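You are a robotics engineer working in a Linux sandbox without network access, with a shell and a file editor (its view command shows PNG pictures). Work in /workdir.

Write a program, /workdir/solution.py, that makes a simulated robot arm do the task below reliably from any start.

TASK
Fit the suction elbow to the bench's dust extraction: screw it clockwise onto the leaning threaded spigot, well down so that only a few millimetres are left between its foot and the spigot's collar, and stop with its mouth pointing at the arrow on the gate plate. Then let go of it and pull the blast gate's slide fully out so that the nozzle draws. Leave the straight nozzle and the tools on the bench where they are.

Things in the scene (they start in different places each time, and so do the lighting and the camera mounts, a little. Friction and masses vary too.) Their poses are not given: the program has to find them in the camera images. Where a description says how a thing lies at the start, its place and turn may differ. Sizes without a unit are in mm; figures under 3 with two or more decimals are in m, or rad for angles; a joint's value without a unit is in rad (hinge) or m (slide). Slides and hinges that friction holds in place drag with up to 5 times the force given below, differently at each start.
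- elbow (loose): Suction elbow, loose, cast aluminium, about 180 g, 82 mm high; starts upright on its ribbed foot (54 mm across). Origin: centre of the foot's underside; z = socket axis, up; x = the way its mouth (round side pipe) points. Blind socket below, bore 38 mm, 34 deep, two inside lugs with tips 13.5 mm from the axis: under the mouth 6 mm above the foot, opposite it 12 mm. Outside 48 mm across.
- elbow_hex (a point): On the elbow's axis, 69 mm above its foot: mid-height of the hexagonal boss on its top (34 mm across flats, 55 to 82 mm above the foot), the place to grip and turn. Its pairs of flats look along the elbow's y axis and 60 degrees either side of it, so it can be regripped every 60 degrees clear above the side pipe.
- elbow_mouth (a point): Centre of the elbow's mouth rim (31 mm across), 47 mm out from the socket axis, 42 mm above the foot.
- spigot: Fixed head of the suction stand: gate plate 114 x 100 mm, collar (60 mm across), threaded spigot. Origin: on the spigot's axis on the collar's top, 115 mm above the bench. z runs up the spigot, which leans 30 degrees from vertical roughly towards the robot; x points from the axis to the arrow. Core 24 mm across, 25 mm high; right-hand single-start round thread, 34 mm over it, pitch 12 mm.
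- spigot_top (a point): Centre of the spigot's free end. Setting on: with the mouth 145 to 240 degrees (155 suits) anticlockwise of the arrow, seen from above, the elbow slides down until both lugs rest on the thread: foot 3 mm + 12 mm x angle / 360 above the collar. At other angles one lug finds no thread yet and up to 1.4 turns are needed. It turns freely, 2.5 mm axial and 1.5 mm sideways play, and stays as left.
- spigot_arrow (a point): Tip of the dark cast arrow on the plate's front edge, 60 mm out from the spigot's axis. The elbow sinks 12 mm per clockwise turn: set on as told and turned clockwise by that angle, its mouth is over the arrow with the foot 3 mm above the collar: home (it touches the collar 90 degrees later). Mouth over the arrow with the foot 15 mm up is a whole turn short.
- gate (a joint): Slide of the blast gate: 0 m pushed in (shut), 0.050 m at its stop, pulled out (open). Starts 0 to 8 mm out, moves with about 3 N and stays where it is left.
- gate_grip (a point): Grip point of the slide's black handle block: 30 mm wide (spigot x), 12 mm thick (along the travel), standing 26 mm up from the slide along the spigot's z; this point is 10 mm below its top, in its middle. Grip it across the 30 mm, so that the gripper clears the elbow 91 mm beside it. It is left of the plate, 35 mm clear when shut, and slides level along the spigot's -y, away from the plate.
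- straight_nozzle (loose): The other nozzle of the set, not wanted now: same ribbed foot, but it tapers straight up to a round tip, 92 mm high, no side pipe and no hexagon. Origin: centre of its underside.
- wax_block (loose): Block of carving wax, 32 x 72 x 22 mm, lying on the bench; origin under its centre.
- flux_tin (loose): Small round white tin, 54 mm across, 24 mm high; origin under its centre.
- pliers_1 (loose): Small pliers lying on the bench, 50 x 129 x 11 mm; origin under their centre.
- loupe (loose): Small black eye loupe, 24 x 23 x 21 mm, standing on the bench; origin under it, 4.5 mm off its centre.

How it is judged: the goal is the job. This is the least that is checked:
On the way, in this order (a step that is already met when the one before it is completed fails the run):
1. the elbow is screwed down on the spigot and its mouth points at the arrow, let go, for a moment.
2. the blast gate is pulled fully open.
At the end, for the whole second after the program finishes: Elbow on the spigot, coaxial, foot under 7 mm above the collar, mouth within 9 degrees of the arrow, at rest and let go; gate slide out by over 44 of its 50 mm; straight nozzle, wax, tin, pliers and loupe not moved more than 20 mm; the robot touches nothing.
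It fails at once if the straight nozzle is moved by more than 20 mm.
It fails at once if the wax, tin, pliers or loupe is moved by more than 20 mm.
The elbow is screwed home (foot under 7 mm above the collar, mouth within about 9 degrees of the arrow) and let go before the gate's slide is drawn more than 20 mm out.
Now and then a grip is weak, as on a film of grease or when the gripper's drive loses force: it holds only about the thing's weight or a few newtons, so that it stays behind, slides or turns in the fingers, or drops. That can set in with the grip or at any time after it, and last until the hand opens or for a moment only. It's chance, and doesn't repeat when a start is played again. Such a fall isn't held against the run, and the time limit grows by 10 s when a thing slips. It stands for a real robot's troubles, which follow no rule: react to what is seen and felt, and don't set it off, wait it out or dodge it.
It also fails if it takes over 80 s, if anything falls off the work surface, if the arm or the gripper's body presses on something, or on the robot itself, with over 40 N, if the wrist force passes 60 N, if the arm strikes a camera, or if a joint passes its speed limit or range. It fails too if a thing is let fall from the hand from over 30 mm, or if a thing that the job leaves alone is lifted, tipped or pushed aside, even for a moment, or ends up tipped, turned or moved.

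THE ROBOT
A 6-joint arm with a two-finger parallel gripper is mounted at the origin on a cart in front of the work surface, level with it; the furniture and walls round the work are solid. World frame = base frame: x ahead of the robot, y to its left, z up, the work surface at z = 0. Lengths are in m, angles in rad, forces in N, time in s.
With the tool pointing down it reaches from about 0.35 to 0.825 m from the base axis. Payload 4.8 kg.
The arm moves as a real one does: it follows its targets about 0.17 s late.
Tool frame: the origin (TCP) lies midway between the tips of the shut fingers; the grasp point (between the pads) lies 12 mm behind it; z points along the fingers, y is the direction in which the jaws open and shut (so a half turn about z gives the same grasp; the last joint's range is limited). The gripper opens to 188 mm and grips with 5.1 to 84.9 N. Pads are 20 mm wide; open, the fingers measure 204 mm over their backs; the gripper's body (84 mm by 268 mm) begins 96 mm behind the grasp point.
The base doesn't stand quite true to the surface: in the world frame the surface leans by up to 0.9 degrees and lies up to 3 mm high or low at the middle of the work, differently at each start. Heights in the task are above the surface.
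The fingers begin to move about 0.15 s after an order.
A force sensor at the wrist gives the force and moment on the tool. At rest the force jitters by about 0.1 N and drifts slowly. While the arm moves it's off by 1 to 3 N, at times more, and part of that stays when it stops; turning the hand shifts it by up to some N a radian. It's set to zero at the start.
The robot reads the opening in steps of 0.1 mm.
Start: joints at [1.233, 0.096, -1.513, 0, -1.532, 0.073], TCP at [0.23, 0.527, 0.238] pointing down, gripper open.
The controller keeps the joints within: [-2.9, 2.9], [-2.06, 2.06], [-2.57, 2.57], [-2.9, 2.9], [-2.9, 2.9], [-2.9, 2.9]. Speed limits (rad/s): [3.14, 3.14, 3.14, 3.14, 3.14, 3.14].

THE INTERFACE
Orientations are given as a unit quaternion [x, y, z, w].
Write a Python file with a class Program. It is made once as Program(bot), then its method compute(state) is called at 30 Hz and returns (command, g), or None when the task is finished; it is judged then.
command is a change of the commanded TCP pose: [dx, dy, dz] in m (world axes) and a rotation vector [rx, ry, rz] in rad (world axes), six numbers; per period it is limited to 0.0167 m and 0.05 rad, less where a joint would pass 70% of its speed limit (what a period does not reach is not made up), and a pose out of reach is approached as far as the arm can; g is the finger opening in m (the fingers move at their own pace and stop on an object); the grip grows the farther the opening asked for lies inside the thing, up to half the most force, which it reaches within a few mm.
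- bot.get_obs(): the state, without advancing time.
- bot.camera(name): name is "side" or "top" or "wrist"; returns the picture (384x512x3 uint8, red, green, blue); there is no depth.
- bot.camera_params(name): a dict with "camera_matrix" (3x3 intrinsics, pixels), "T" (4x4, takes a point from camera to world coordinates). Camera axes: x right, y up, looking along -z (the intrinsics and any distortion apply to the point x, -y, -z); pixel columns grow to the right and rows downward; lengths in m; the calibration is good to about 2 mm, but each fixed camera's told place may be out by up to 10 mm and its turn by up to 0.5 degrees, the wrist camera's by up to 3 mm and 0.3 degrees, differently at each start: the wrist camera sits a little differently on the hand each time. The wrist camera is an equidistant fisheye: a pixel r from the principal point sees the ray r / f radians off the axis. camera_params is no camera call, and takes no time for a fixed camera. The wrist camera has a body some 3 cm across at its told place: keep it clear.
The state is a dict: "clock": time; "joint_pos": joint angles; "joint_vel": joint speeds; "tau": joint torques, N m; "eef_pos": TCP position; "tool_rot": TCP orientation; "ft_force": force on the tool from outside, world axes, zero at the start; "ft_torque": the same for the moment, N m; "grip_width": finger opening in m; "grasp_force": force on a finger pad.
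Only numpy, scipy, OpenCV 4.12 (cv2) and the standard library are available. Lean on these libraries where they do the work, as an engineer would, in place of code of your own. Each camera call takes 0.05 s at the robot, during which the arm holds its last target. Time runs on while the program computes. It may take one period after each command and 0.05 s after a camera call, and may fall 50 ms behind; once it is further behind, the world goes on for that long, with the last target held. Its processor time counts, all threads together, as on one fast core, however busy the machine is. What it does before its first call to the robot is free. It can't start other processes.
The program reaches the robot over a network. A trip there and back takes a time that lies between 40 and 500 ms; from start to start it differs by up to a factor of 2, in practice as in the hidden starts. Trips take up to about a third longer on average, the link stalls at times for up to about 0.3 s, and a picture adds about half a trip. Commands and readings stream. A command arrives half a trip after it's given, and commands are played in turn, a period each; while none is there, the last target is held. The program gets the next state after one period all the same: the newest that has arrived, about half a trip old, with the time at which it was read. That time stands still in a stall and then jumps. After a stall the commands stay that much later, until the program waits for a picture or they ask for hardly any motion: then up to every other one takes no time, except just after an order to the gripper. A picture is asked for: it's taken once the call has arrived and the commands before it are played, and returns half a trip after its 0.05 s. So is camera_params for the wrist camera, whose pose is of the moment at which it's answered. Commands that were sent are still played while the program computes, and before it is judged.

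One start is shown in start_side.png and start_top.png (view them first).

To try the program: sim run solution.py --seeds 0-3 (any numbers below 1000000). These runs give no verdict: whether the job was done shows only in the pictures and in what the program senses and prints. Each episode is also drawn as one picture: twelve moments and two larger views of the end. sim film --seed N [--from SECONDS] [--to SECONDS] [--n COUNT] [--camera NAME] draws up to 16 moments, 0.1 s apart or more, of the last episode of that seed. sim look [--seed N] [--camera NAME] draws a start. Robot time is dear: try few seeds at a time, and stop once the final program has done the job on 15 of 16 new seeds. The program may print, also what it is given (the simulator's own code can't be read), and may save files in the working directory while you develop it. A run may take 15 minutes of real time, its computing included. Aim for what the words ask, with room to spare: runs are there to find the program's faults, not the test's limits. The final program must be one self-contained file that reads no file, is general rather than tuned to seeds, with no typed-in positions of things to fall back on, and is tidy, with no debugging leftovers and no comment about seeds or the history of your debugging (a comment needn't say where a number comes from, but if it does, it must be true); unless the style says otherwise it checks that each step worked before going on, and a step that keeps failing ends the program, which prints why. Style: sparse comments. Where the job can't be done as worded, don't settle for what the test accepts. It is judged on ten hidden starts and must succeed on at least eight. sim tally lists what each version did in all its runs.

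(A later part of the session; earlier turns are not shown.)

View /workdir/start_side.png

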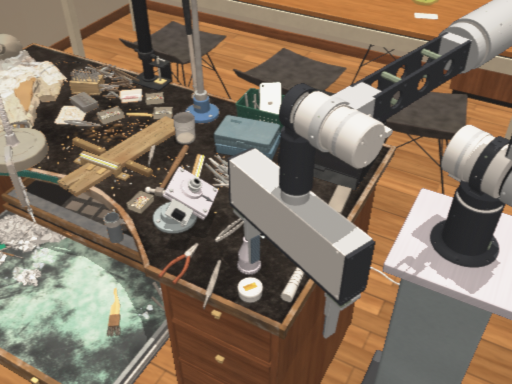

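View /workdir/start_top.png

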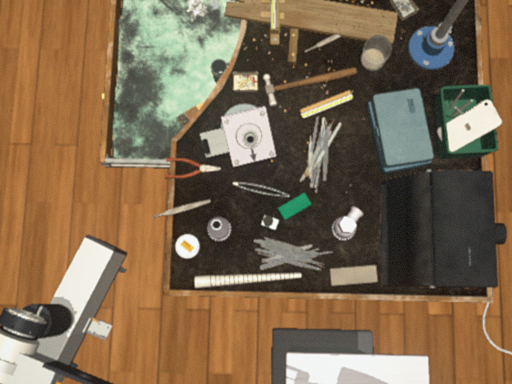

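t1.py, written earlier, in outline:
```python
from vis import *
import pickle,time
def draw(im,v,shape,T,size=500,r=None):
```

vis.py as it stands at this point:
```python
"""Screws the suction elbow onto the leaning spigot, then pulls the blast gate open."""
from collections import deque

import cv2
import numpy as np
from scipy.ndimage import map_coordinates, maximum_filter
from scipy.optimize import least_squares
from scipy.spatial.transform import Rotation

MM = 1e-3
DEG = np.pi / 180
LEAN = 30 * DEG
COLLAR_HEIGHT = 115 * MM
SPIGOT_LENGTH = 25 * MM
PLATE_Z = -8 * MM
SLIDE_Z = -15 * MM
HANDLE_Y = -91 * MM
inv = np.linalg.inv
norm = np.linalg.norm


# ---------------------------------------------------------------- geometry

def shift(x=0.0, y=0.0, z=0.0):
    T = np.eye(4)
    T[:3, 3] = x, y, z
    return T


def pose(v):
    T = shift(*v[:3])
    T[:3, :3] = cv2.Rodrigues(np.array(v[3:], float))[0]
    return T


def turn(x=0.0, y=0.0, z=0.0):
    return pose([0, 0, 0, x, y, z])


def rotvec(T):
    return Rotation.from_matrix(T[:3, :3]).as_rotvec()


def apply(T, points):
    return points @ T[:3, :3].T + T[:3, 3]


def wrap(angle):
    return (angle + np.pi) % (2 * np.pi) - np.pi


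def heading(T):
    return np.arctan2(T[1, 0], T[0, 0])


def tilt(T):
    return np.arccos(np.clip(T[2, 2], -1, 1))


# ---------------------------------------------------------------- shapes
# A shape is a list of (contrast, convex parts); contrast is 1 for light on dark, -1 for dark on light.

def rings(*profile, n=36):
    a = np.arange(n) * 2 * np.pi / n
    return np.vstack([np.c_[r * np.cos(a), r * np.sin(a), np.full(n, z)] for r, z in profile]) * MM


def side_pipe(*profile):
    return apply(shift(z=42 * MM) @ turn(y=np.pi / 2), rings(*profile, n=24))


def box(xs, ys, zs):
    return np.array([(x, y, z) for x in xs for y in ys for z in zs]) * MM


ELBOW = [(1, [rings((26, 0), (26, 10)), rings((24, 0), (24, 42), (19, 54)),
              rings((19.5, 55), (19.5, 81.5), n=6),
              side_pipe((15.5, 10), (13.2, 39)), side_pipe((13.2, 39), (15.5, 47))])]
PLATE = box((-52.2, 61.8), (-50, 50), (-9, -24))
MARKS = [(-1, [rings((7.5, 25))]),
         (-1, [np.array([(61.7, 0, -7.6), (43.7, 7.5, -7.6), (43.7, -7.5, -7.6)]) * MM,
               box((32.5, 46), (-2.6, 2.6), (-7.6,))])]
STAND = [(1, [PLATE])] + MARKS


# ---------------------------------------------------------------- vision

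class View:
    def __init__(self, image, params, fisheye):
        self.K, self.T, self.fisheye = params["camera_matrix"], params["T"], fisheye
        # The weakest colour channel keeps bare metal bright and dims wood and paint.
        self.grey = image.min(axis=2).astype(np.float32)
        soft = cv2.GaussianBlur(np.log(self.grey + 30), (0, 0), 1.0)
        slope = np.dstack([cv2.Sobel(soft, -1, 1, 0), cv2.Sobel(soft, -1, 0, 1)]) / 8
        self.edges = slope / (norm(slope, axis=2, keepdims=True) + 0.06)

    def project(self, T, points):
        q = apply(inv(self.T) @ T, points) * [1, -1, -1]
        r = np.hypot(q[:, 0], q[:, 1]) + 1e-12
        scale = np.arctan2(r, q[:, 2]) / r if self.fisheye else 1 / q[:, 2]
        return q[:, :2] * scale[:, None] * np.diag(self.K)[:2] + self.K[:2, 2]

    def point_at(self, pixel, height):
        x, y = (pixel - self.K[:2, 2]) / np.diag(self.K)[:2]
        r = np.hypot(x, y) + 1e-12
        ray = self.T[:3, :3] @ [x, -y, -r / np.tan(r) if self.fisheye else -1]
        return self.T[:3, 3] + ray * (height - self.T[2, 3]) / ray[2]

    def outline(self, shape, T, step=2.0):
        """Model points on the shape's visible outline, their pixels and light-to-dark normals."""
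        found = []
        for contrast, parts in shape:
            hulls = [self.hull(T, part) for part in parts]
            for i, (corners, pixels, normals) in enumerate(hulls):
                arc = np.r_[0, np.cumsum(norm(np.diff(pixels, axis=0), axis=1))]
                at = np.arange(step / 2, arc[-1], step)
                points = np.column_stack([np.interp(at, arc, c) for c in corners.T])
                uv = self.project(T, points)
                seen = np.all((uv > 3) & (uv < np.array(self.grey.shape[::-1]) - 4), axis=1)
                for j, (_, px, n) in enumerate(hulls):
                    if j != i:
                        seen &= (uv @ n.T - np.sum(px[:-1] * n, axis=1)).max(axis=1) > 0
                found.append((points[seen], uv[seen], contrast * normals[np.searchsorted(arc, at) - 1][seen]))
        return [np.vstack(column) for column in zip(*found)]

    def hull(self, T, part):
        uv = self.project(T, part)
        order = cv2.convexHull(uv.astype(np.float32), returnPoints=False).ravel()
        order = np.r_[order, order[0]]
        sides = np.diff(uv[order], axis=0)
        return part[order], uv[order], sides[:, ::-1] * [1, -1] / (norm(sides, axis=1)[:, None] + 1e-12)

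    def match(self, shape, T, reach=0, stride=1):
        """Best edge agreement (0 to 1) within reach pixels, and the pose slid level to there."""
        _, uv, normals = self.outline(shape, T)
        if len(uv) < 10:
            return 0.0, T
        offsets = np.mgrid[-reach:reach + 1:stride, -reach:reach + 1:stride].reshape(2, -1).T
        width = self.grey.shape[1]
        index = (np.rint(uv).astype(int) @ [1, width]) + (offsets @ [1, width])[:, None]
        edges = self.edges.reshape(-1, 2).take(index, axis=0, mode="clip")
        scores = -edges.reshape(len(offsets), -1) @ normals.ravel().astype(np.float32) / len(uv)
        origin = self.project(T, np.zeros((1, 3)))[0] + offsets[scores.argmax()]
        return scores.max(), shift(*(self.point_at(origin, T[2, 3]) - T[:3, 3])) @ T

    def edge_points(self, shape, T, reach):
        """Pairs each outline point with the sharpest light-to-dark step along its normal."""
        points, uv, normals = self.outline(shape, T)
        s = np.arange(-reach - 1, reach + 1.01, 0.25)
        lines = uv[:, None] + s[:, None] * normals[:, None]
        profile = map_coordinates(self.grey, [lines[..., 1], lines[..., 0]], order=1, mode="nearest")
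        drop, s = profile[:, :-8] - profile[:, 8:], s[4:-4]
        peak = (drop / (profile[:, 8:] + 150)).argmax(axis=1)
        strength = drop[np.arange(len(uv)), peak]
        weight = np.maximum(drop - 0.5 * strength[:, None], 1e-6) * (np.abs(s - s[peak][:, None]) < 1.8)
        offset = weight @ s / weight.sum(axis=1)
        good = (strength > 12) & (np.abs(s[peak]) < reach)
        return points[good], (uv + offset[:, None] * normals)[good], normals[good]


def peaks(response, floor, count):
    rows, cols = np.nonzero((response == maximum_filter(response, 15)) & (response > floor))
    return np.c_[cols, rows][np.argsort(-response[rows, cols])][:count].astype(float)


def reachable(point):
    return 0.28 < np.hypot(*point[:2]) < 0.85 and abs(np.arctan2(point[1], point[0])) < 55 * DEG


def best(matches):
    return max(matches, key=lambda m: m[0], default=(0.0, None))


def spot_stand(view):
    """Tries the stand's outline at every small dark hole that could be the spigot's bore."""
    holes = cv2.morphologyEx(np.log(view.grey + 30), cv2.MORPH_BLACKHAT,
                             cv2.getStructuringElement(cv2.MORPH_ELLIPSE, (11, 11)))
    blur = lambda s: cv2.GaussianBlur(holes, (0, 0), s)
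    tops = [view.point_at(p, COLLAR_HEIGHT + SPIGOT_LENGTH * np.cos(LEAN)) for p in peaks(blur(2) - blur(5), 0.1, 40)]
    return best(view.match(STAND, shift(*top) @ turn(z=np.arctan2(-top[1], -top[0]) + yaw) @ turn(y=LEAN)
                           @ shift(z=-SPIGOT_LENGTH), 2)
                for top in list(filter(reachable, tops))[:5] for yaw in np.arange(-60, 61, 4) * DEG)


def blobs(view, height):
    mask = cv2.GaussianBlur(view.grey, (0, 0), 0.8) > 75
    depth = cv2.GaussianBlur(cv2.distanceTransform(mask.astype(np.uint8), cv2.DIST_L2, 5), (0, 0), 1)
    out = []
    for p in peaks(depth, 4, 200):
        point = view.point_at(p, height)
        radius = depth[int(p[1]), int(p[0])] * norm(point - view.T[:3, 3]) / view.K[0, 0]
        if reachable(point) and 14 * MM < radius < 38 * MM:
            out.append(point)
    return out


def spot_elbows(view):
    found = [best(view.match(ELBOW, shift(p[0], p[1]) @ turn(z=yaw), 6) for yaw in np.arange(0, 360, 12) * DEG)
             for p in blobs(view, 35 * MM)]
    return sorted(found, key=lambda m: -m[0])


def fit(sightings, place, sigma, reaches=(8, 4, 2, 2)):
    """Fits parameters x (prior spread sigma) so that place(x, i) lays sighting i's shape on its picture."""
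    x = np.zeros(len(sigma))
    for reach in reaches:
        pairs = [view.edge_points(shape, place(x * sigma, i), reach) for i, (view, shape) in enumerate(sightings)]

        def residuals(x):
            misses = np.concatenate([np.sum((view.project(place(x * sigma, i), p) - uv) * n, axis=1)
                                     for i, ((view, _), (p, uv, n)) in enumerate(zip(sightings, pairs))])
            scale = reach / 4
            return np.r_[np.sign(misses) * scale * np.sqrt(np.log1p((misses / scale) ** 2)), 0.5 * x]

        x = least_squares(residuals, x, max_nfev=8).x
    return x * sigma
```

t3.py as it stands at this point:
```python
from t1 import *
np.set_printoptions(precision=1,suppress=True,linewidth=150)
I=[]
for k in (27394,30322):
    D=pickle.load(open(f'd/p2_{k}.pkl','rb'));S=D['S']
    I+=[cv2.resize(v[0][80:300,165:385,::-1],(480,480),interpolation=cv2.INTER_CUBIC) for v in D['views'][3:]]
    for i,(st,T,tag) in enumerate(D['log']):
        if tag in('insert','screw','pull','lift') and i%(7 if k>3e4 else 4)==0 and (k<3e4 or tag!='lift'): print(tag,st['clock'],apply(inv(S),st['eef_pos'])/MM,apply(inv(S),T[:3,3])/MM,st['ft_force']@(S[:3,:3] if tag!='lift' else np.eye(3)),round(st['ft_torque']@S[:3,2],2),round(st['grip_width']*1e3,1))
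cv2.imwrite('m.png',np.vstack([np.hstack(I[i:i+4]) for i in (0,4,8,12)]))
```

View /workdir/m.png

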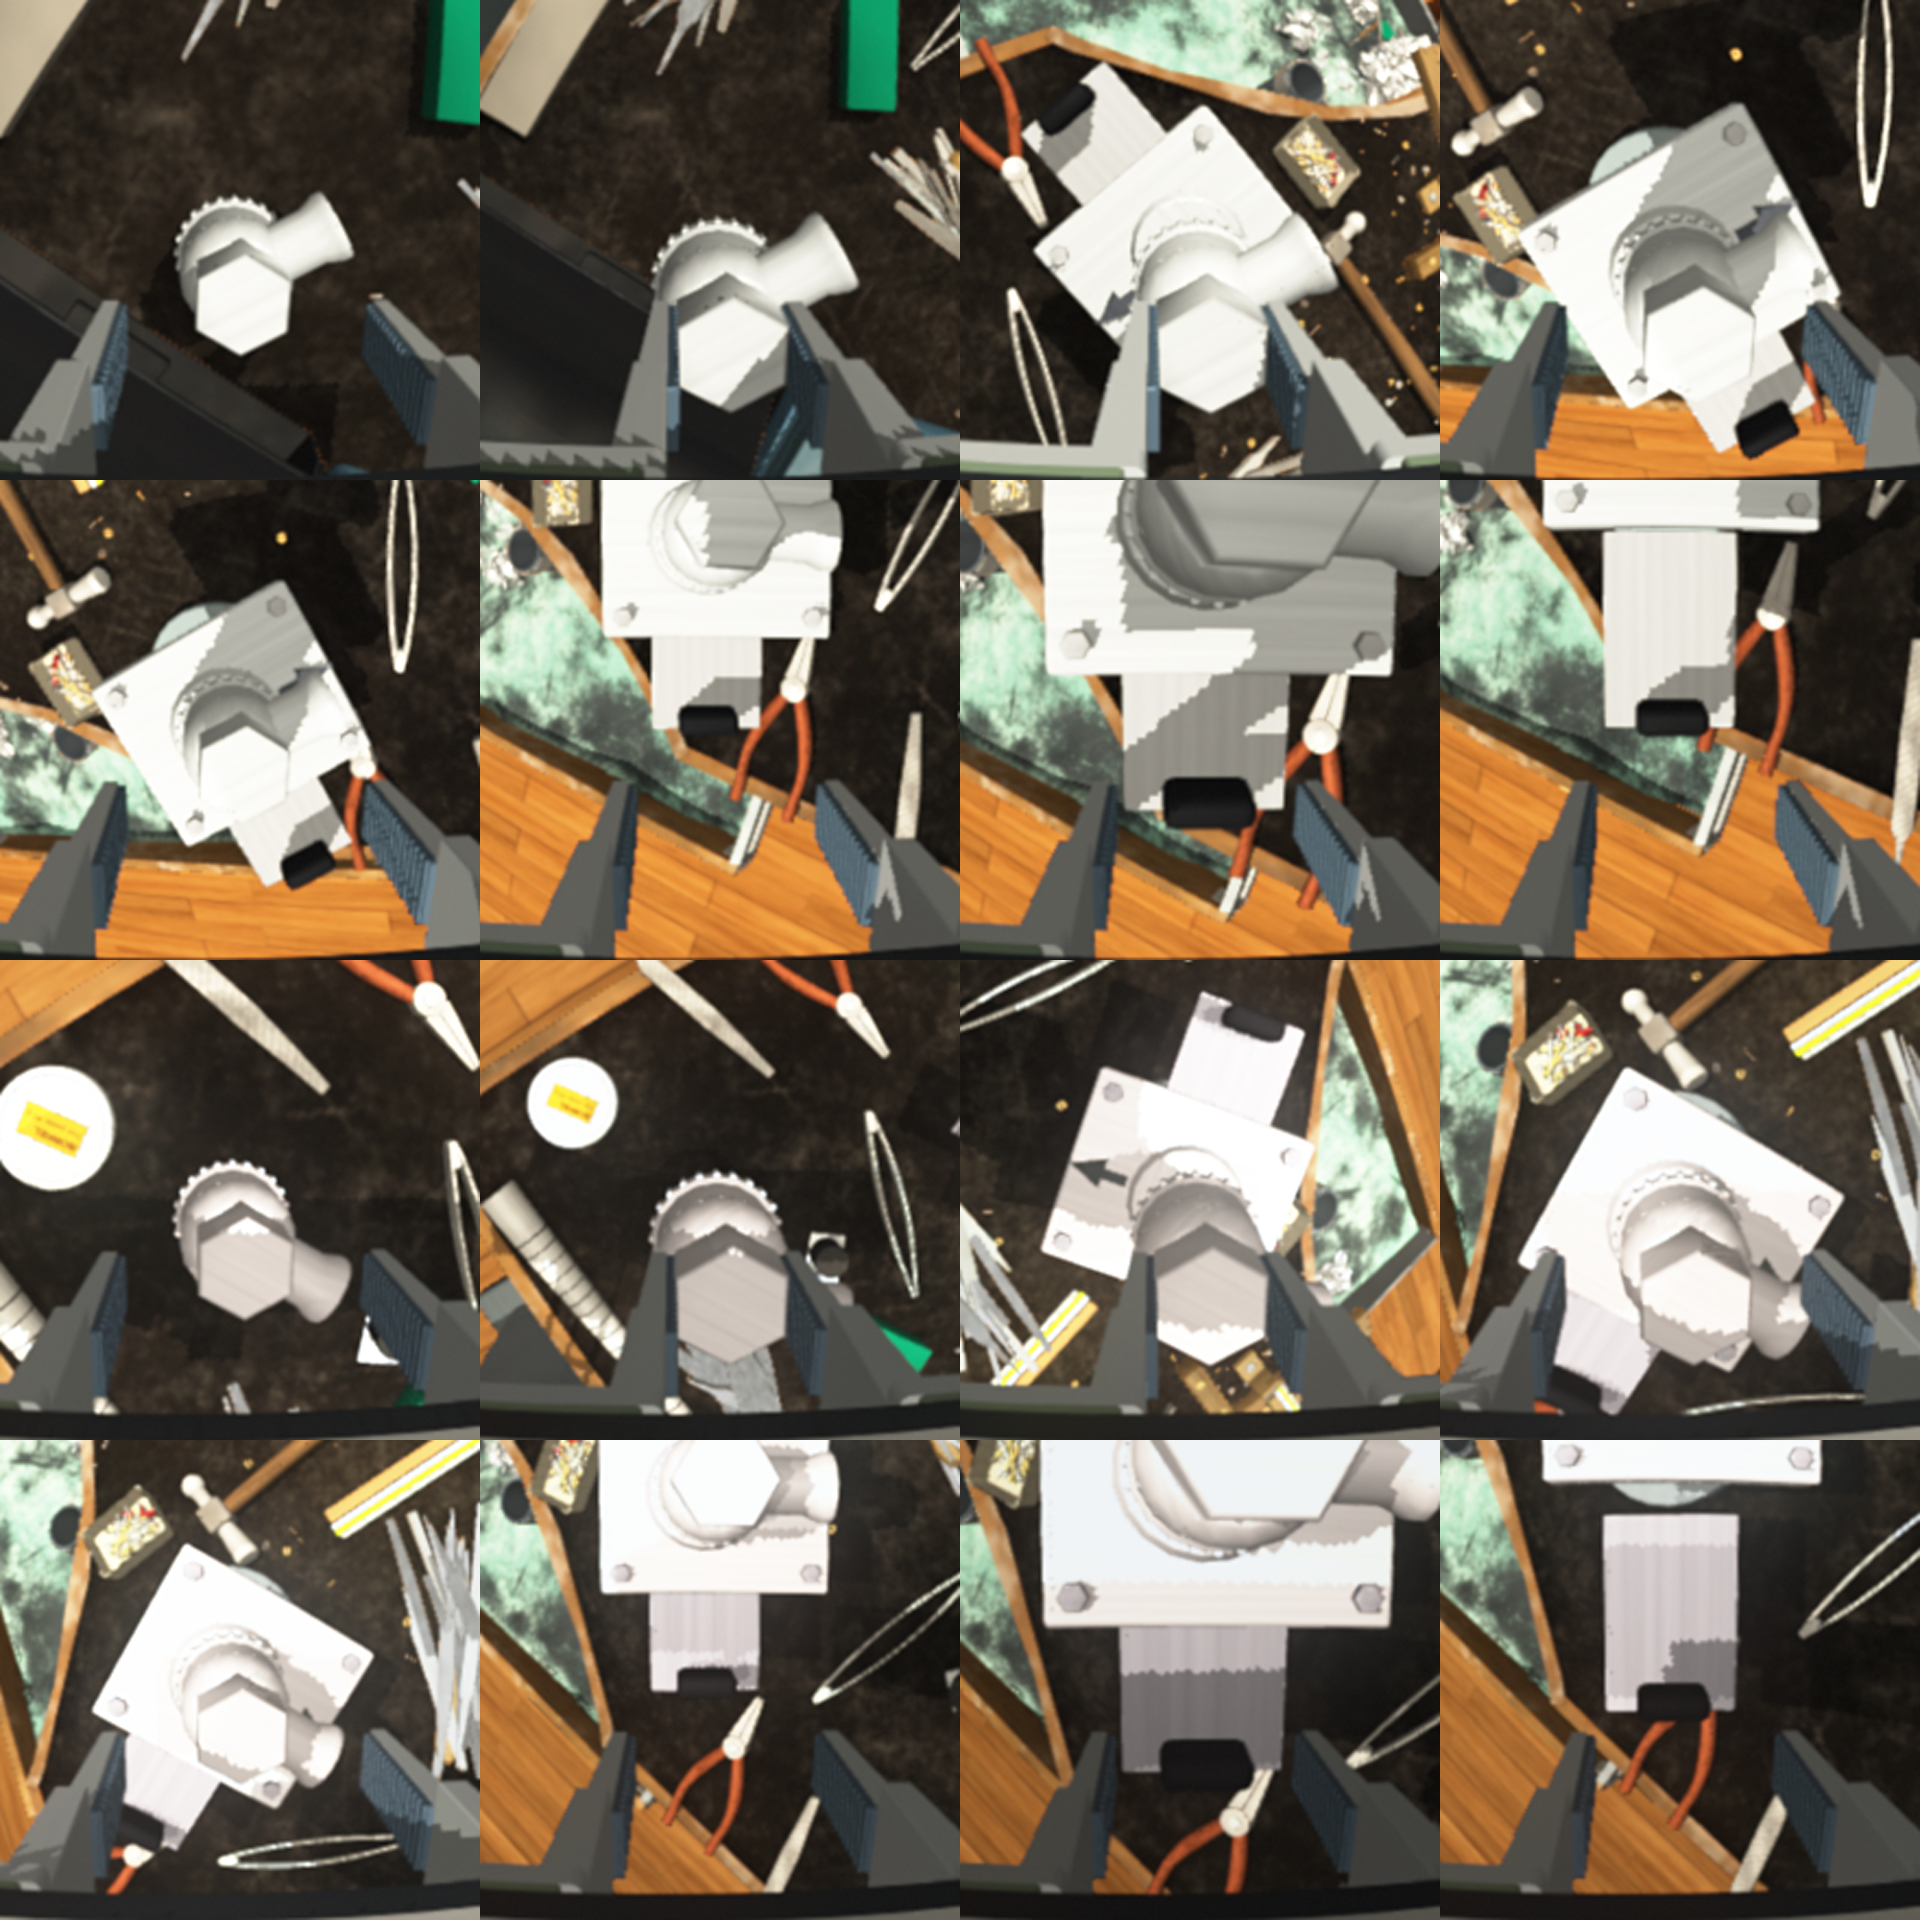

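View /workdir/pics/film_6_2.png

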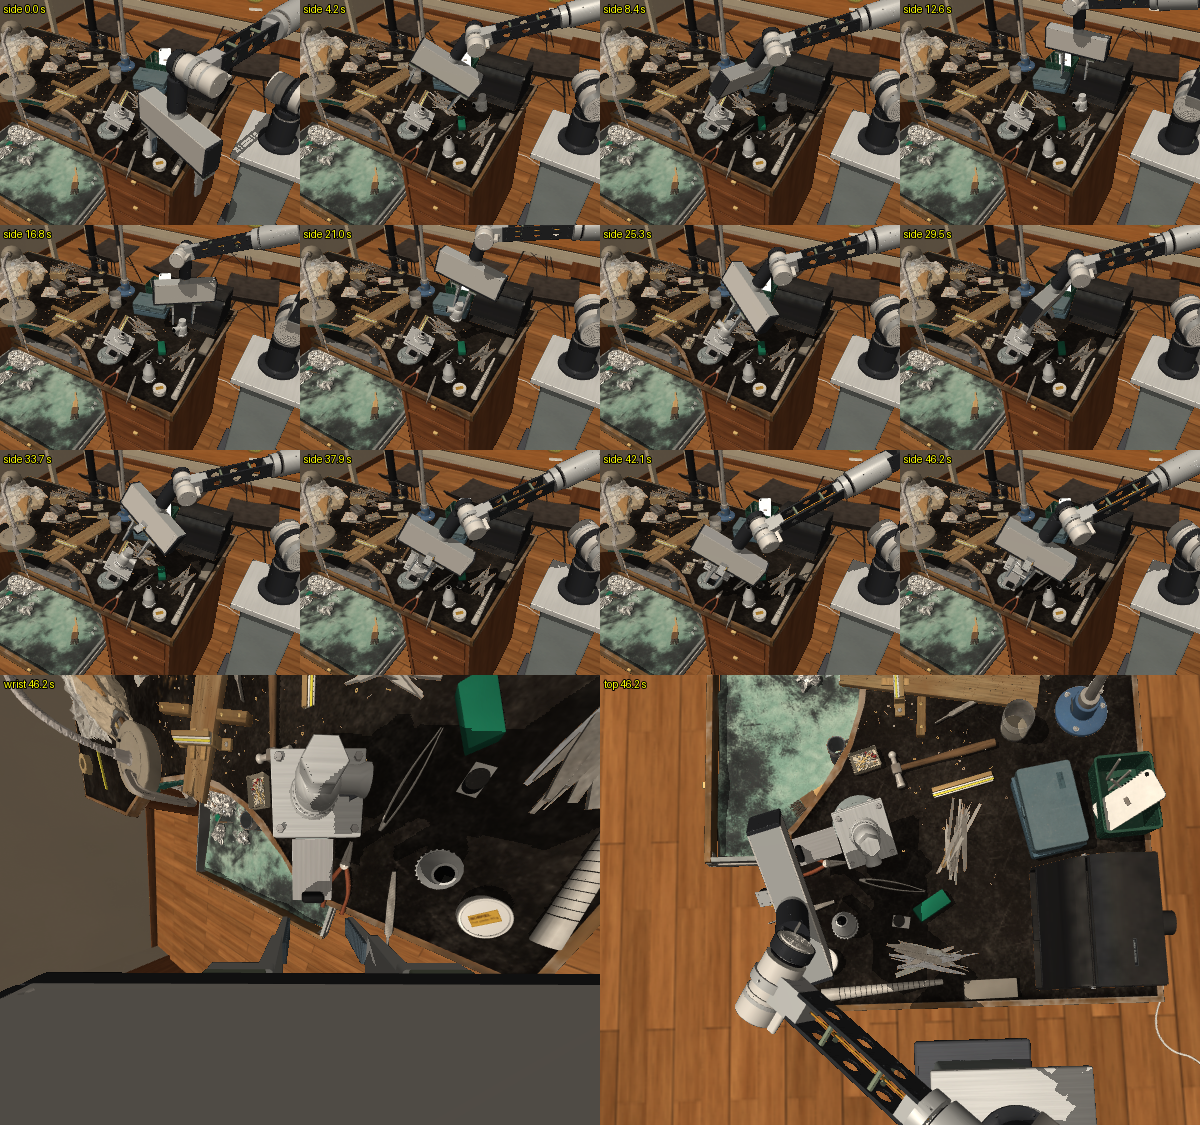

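```bash
cd /workdir; python3 - <<'E'
s=open('vis.py').read()
a=s.index('# ---------------------------------------------------------------- shapes')
s=s[:a]+'''# ---------------------------------------------------------------- shapes

class Shape:
    """Groups of convex parts. A faint shape may be lighter or darker than what lies behind it."""

    def __init__(self, light, dark=(), faint=False):
        self.groups = [(1, parts) for parts in light] + [(-1, parts) for parts in dark]
        self.faint = faint


def rings(*profile, n=30):
    a = np.arange(n) * 2 * np.pi / n
    return np.vstack([np.c_[r * np.cos(a), r * np.sin(a), np.full(n, z)] for r, z in profile]) * MM


def side_pipe(*profile):
    return apply(shift(z=42 * MM) @ turn(y=np.pi / 2), rings(*profile, n=20))


def box(xs, ys, zs):
    return np.array([(x, y, z) for x in xs for y in ys for z in zs]) * MM


CASTING = [rings((26, 0), (26, 10)), rings((24, 0), (24, 42), (19, 54)), rings((19.5, 55), (19.5, 81.5), n=6),
           side_pipe((15.5, 10), (13.2, 39)), side_pipe((13.2, 39), (15.5, 47))]
ELBOW = Shape([CASTING])
FAINT_ELBOW = Shape([CASTING, [rings((19.5, 81.5), n=6)]], faint=True)
ARROW = [np.array([(61.7, 0, -7.6), (43.7, 7.5, -7.6), (43.7, -7.5, -7.6)]) * MM, box((32.5, 46), (-2.6, 2.6), [-7.6])]
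STAND = Shape([[box((-52.2, 61.8), (-50, 50), (-9, -24))]], [[rings((7.5, 25))], ARROW])
HANDLE = Shape([], [[box((-14.5, 14.5), (-6, 6), (-16, 9))]])
FINGER = box((-11, 11), (0, 10), (1, -45))


# ---------------------------------------------------------------- vision

class View:
    def __init__(self, image, K, T, fisheye):
        self.K, self.T, self.fisheye = K, T, fisheye
        self.from_world = np.diag([1, -1, -1, 1]) @ inv(T)
        self.hidden = []
        # The weakest colour channel keeps bare metal bright and dims wood and paint.
        self.grey = np.minimum.reduce(cv2.split(image)).astype(np.float32)
        soft = cv2.GaussianBlur(np.log(self.grey + 30), (0, 0), 0.9)
        slope = (cv2.Sobel(soft, -1, 1, 0) + 1j * cv2.Sobel(soft, -1, 0, 1)).ravel() / 8
        self.edges = {False: slope / (abs(slope) + 0.06), True: slope / (abs(slope) + 0.012)}

    def project(self, T, points):
        q = apply(self.from_world @ T, points)
        r = np.hypot(q[:, 0], q[:, 1]) + 1e-12
        scale = np.arctan2(r, q[:, 2]) / r if self.fisheye else 1 / q[:, 2]
        return q[:, :2] * scale[:, None] * np.diag(self.K)[:2] + self.K[:2, 2]

    def point_at(self, pixel, height):
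        x, y = (pixel - self.K[:2, 2]) / np.diag(self.K)[:2]
        r = np.hypot(x, y) + 1e-12
        ray = self.T[:3, :3] @ [x, -y, -r / np.tan(r) if self.fisheye else -1]
        return self.T[:3, 3] + ray * (height - self.T[2, 3]) / ray[2]

    def hull(self, T, part):
        uv = self.project(T, part)
        order = cv2.convexHull(uv.astype(np.float32), returnPoints=False).ravel()
        order = np.append(order, order[0])
        sides = np.diff(uv[order], axis=0)
        return part[order], uv[order], sides[:, ::-1] * [1, -1] / (norm(sides, axis=1)[:, None] + 1e-12)

    def outline(self, shape, T, step=2.0):
        """Model points on the shape's visible outline, their pixels and light-to-dark normals."""
        found = []
        for contrast, parts in shape.groups:
            hulls = [self.hull(T, part) for part in parts]
            for i, (corners, pixels, normals) in enumerate(hulls):
                arc = np.append(0, np.cumsum(norm(np.diff(pixels, axis=0), axis=1)))
                at = np.arange(step / 2, arc[-1], step)
                points = np.column_stack([np.interp(at, arc, c) for c in corners.T])
                uv = self.project(T, points)
                seen = np.all((uv > 3) & (uv < np.array(self.grey.shape[::-1]) - 4), axis=1)
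                for _, px, n in hulls[:i] + hulls[i + 1:] + self.hidden:
                    seen &= (uv @ n.T - np.sum(px[:-1] * n, axis=1)).max(axis=1) > 0
                found.append((points[seen], uv[seen], contrast * normals[np.searchsorted(arc, at) - 1][seen]))
        return [np.vstack(column) for column in zip(*found)]

    def scores(self, shape, T, offsets):
        """Agreement, up to 1, of the picture's edges with the outline moved by each pixel offset."""
        _, uv, normals = self.outline(shape, T)
        flat = [1, self.grey.shape[1]]
        index = np.rint(uv).astype(int) @ flat + np.dot(offsets, flat)[:, None]
        edges = self.edges[shape.faint].take(index, mode="clip") * (normals @ [1, -1j])
        votes = abs(edges.real) - abs(edges.imag) if shape.faint else -edges.real
        return votes.sum(axis=1) / max(len(uv), 30)

    def score(self, shape, T):
        return self.scores(shape, T, [(0, 0)])[0]

    def match(self, shape, T, reach, stride=1):
        """The best score within reach pixels, and the pose slid level to that place."""
        offsets = np.mgrid[-reach:reach + 1:stride, -reach:reach + 1:stride].reshape(2, -1).T
        scores = self.scores(shape, T, offsets)
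        origin = self.project(T, np.zeros((1, 3)))[0] + offsets[scores.argmax()]
        return scores.max(), shift(*(self.point_at(origin, T[2, 3]) - T[:3, 3])) @ T

    def edge_points(self, shape, T, reach):
        """Pairs each outline point with the sharpest step in brightness along its normal."""
        points, uv, normals = self.outline(shape, T)
        s = np.arange(-reach - 1, reach + 1.01, 0.25)
        lines = uv[:, None] + s[:, None] * normals[:, None]
        profile = map_coordinates(self.grey, [lines[..., 1], lines[..., 0]], order=1, mode="nearest")
        inner, outer, s = profile[:, :-8], profile[:, 8:], s[4:-4]
        drop = abs(inner - outer) if shape.faint else inner - outer
        peak = (drop / (np.minimum(inner, outer) + 150)).argmax(axis=1)
        strength = drop[np.arange(len(uv)), peak]
        weight = np.maximum(drop - 0.5 * strength[:, None], 1e-6) * (abs(s - s[peak][:, None]) < 1.8)
        offset = weight @ s / weight.sum(axis=1)
        good = (strength > (6 if shape.faint else 12)) & (abs(s[peak]) < reach)
        return points[good], (uv + offset[:, None] * normals)[good], normals[good]


'''+s[s.index('def peaks'):]
s=s.replace('PLATE_Z = -8 * MM\nSLIDE_Z = -15 * MM\nHANDLE_Y = -91 * MM\n','PITCH = 12 * MM\nHOME_GAP = 3 * MM\nHEX_HEIGHT = 69 * MM\nHEX_WIDTH = 34 * MM\nHANDLE_WIDTH = 30 * MM\nGATE_TRAVEL = 50 * MM\n')
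s+='''

def seat(angle):
    """The elbow resting on the thread, its mouth that far anticlockwise of the arrow, in the stand's frame."""
    return shift(z=HOME_GAP + PITCH * angle / (2 * np.pi)) @ turn(z=angle)


def handle(out):
    return shift(0, -91 * MM - out, 1 * MM)


def read_gate(view, stand):
    outs = np.arange(-3, 56) * MM
    scores = [view.score(HANDLE, stand @ handle(out)) for out in outs]
    return outs[np.argmax(scores)]


def read_seated(view, stand):
    """Mouth angle and foot height of the elbow on the spigot."""
    _, T = best(view.match(FAINT_ELBOW, stand @ seat(a), 2) for a in np.arange(-80, 280, 5) * DEG)
    x = fit([(view, FAINT_ELBOW)], lambda x, _: T @ shift(*x[:3]) @ turn(z=x[3]),
            np.array([1 * MM, 1 * MM, 3 * MM, 5 * DEG]), (3, 2))
    T = inv(stand) @ T @ shift(*x[:3]) @ turn(z=x[3])
    return heading(T), T[2, 3]


def slipped(x):
    """The ways the elbow can move between the pads: along them, down them and about their axis."""
    return shift(x[0], 0, x[1] - PAD_DEPTH) @ turn(y=x[2]) @ shift(z=PAD_DEPTH)


def read_slip(view, tool, held):
    """How the elbow has moved from the pose held in the hand; zeros if the picture shows no change."""
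    def place(x):
        return tool @ slipped(x) @ held

    def coarse(down, swing):
        along = np.arange(-8, 8.1, 0.7) * MM
        centre = apply(place([0, down, swing]), np.array([0, 0, 55 * MM]))
        uv = view.project(np.eye(4), centre + np.outer(np.append(along, 0), tool[:3, 0]))
        scores = view.scores(FAINT_ELBOW, place([0, down, swing]), np.rint(uv[:-1] - uv[-1]).astype(int))
        return scores.max(), np.array([along[scores.argmax()], down, swing])

    def refine(x0):
        x = x0 + fit([(view, FAINT_ELBOW)], lambda x, _: place(x0 + x), np.array([2 * MM, 4 * MM, 4 * DEG]), (3, 2))
        return view.score(FAINT_ELBOW, place(x)), x

    near = refine(np.zeros(3))
    far = refine(best(coarse(d * MM, a * DEG) for d in range(-12, 19, 6) for a in range(-30, 31, 5))[1])
    return near, far, view.score(FAINT_ELBOW, place(np.zeros(3)))
'''
s=s.replace('GATE_TRAVEL = 50 * MM\n','GATE_TRAVEL = 50 * MM\nPAD_DEPTH = 12 * MM\n')
open('vis.py','w').write(s)
E
cat > t4.py <<'E'
from t1 import *
np.set_printoptions(precision=2,suppress=True,linewidth=150)
FLIP=turn(x=np.pi);I=[];u=np.array([MM,MM,DEG])
for k in (27394,30322):
    D=pickle.load(open(f'd/p2_{k}.pkl','rb'));S=D['S'];held=inv(shift(z=.058)@turn(z=D['k'])@FLIP)
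    V=[View(v[0],v[1]['camera_matrix'],v[1]['T'],True) for v in D['views']]
    for i in (4,5):
        v=V[i];tool=D['views'][i][2];v.hidden=[v.hull(tool@turn(z=a)@shift(y=.017),FINGER) for a in (0,np.pi)]
        for p in ([0,0,0],[0,-8,0],[1,-3,7],[0,0,-17]):
            t=time.process_time();n,f,s0=read_slip(v,tool,inv(slipped(p*u))@held);print(i,p,'%.2f %.2f %.2f'%(s0,n[0],f[0]),n[1]/u,f[1]/u,round(time.process_time()-t,2))
        I.append(draw(D['views'][i][0],v,FAINT_ELBOW,tool@held,480))
    for i in (6,7,8,9,10):
        t=time.process_time();a,h=read_seated(V[i],S);g=read_gate(V[i],S);print(i,a/DEG,h/MM,g/MM,V[i].score(HANDLE,S@handle(g)),time.process_time()-t,np.array([V[i].match(FAINT_ELBOW,S@seat(a*DEG),2)[0] for a in (0,-60,-10,10,30,60,120,180,360)]))
        if i==8: I+=[draw(D['views'][i][0],V[i],FAINT_ELBOW,S@seat(a),480),draw(D['views'][i][0],V[i],HANDLE,S@handle(g),480)]
cv2.imwrite('m.png',np.vstack([np.hstack(I[i:i+4]) for i in (0,4)]))
E
OMP_NUM_THREADS=1 python3 t4.py
```

View /workdir/m.png

```text
4 [0, 0, 0] 0.73 0.75 0.75 [-0.9   2.06  0.63] [-0.91  2.09  0.64] 0.14
4 [0, -8, 0] 0.31 0.63 0.75 [ 0.49 -5.75 -1.16] [-1.02 -5.88  0.64] 0.14
4 [1, -3, 7] 0.49 0.68 0.75 [-2.42  3.62  4.76] [-0.02 -0.8   7.69] 0.14
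4 [0, 0, -17] 0.28 0.50 0.75 [ 0.64 -0.14 -7.76] [ -0.92   2.1  -16.35] 0.14
5 [0, 0, 0] 0.56 0.60 0.65 [-1.31  2.43 -0.  ] [ 0.34 -1.07 -4.53] 0.15
5 [0, -8, 0] 0.24 0.39 0.65 [ 0.83 -4.85 -1.87] [ 1.32 -9.4  -4.79] 0.14
5 [1, -3, 7] 0.43 0.61 0.65 [-2.43  3.37  4.44] [ 2.11 -4.58  2.05] 0.12
5 [0, 0, -17] 0.30 0.40 0.60 [ 3.05 -4.9  -6.58] [ -3.43   6.06 -19.54] 0.12
6 -3.1573619832899418 -0.46150371453810773 0.0 0.5827337547633218 0.09946703800000001 [0.34 0.29 0.31 0.27 0.19 0.24 0.13 0.12 0.16]
7 -0.8363100582978963 -1.0355128236227955 0.0 0.5926031521024743 0.09146155600000005 [0.31 0.25 0.29 0.24 0.21 0.25 0.2  0.23 0.15]
8 -2.87468084755905 -0.7542604128571023 2.0 0.5030933791299912 0.09452934700000037 [0.44 0.35 0.4  0.33 0.29 0.35 0.31 0.42 0.42]
9 -1.6617841149936268 5.274598206317755 1.0 0.45594033674303497 0.11312941399999987 [0.52 0.32 0.44 0.35 0.25 0.43 0.49 0.41 0.3 ]
10 -4.035742938177003 1.1497143975359216 38.0 0.6118667690444057 0.10176872999999986 [0.38 0.22 0.33 0.33 0.17 0.32 0.28 0.23 0.3 ]
4 [0, 0, 0] 0.47 0.59 0.60 [-1.44  4.15  1.1 ] [-1.44  4.17  1.13] 0.13
4 [0, -8, 0] 0.21 0.60 0.59 [ 0.13 -6.28 -0.25] [-1.68 -3.61  1.16] 0.14
4 [1, -3, 7] 0.49 0.57 0.54 [-2.72  5.52  3.91] [-1.79  3.94  6.77] 0.13
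4 [0, 0, -17] 0.09 0.36 0.54 [ 2.54 -2.53 -5.45] [ -3.18   7.31 -18.48] 0.13
5 [0, 0, 0] 0.60 0.64 0.67 [-1.26  2.77  0.87] [-2.48  4.55 -1.94] 0.13
5 [0, -8, 0] 0.17 0.23 0.66 [-0.55  0.58 -0.55] [-2.28 -3.27 -1.97] 0.13
5 [1, -3, 7] 0.50 0.60 0.66 [-2.15  3.01  3.32] [-1.41  1.66  5.04] 0.14
5 [0, 0, -17] 0.29 0.42 0.67 [ 1.8  -2.48 -5.08] [ -2.48   4.55 -18.96] 0.14
6 0.5754078088085898 -0.20005457103839872 6.0 0.33639668535660155 0.10244110000000006 [0.43 0.37 0.32 0.33 0.18 0.34 0.37 0.35 0.27]
7 0.31838016534972763 -0.400283929996483 4.0 0.33829087470830793 0.10000425799999979 [0.48 0.34 0.35 0.35 0.23 0.39 0.39 0.36 0.4 ]
8 1.393825172492373 -1.9034622393475815 5.0 0.45217398986861207 0.1039635299999997 [0.49 0.34 0.37 0.38 0.26 0.34 0.33 0.4  0.45]
9 0.3403557988689034 1.958727220394549 4.0 0.45303656171503764 0.12537944799999945 [0.59 0.49 0.4  0.37 0.24 0.5  0.54 0.41 0.26]
10 -1.3560414285906923 1.5963578454167364 50.0 0.390222801194217 0.11245679299999978 [0.48 0.26 0.3  0.41 0.22 0.38 0.34 0.24 0.27]
```

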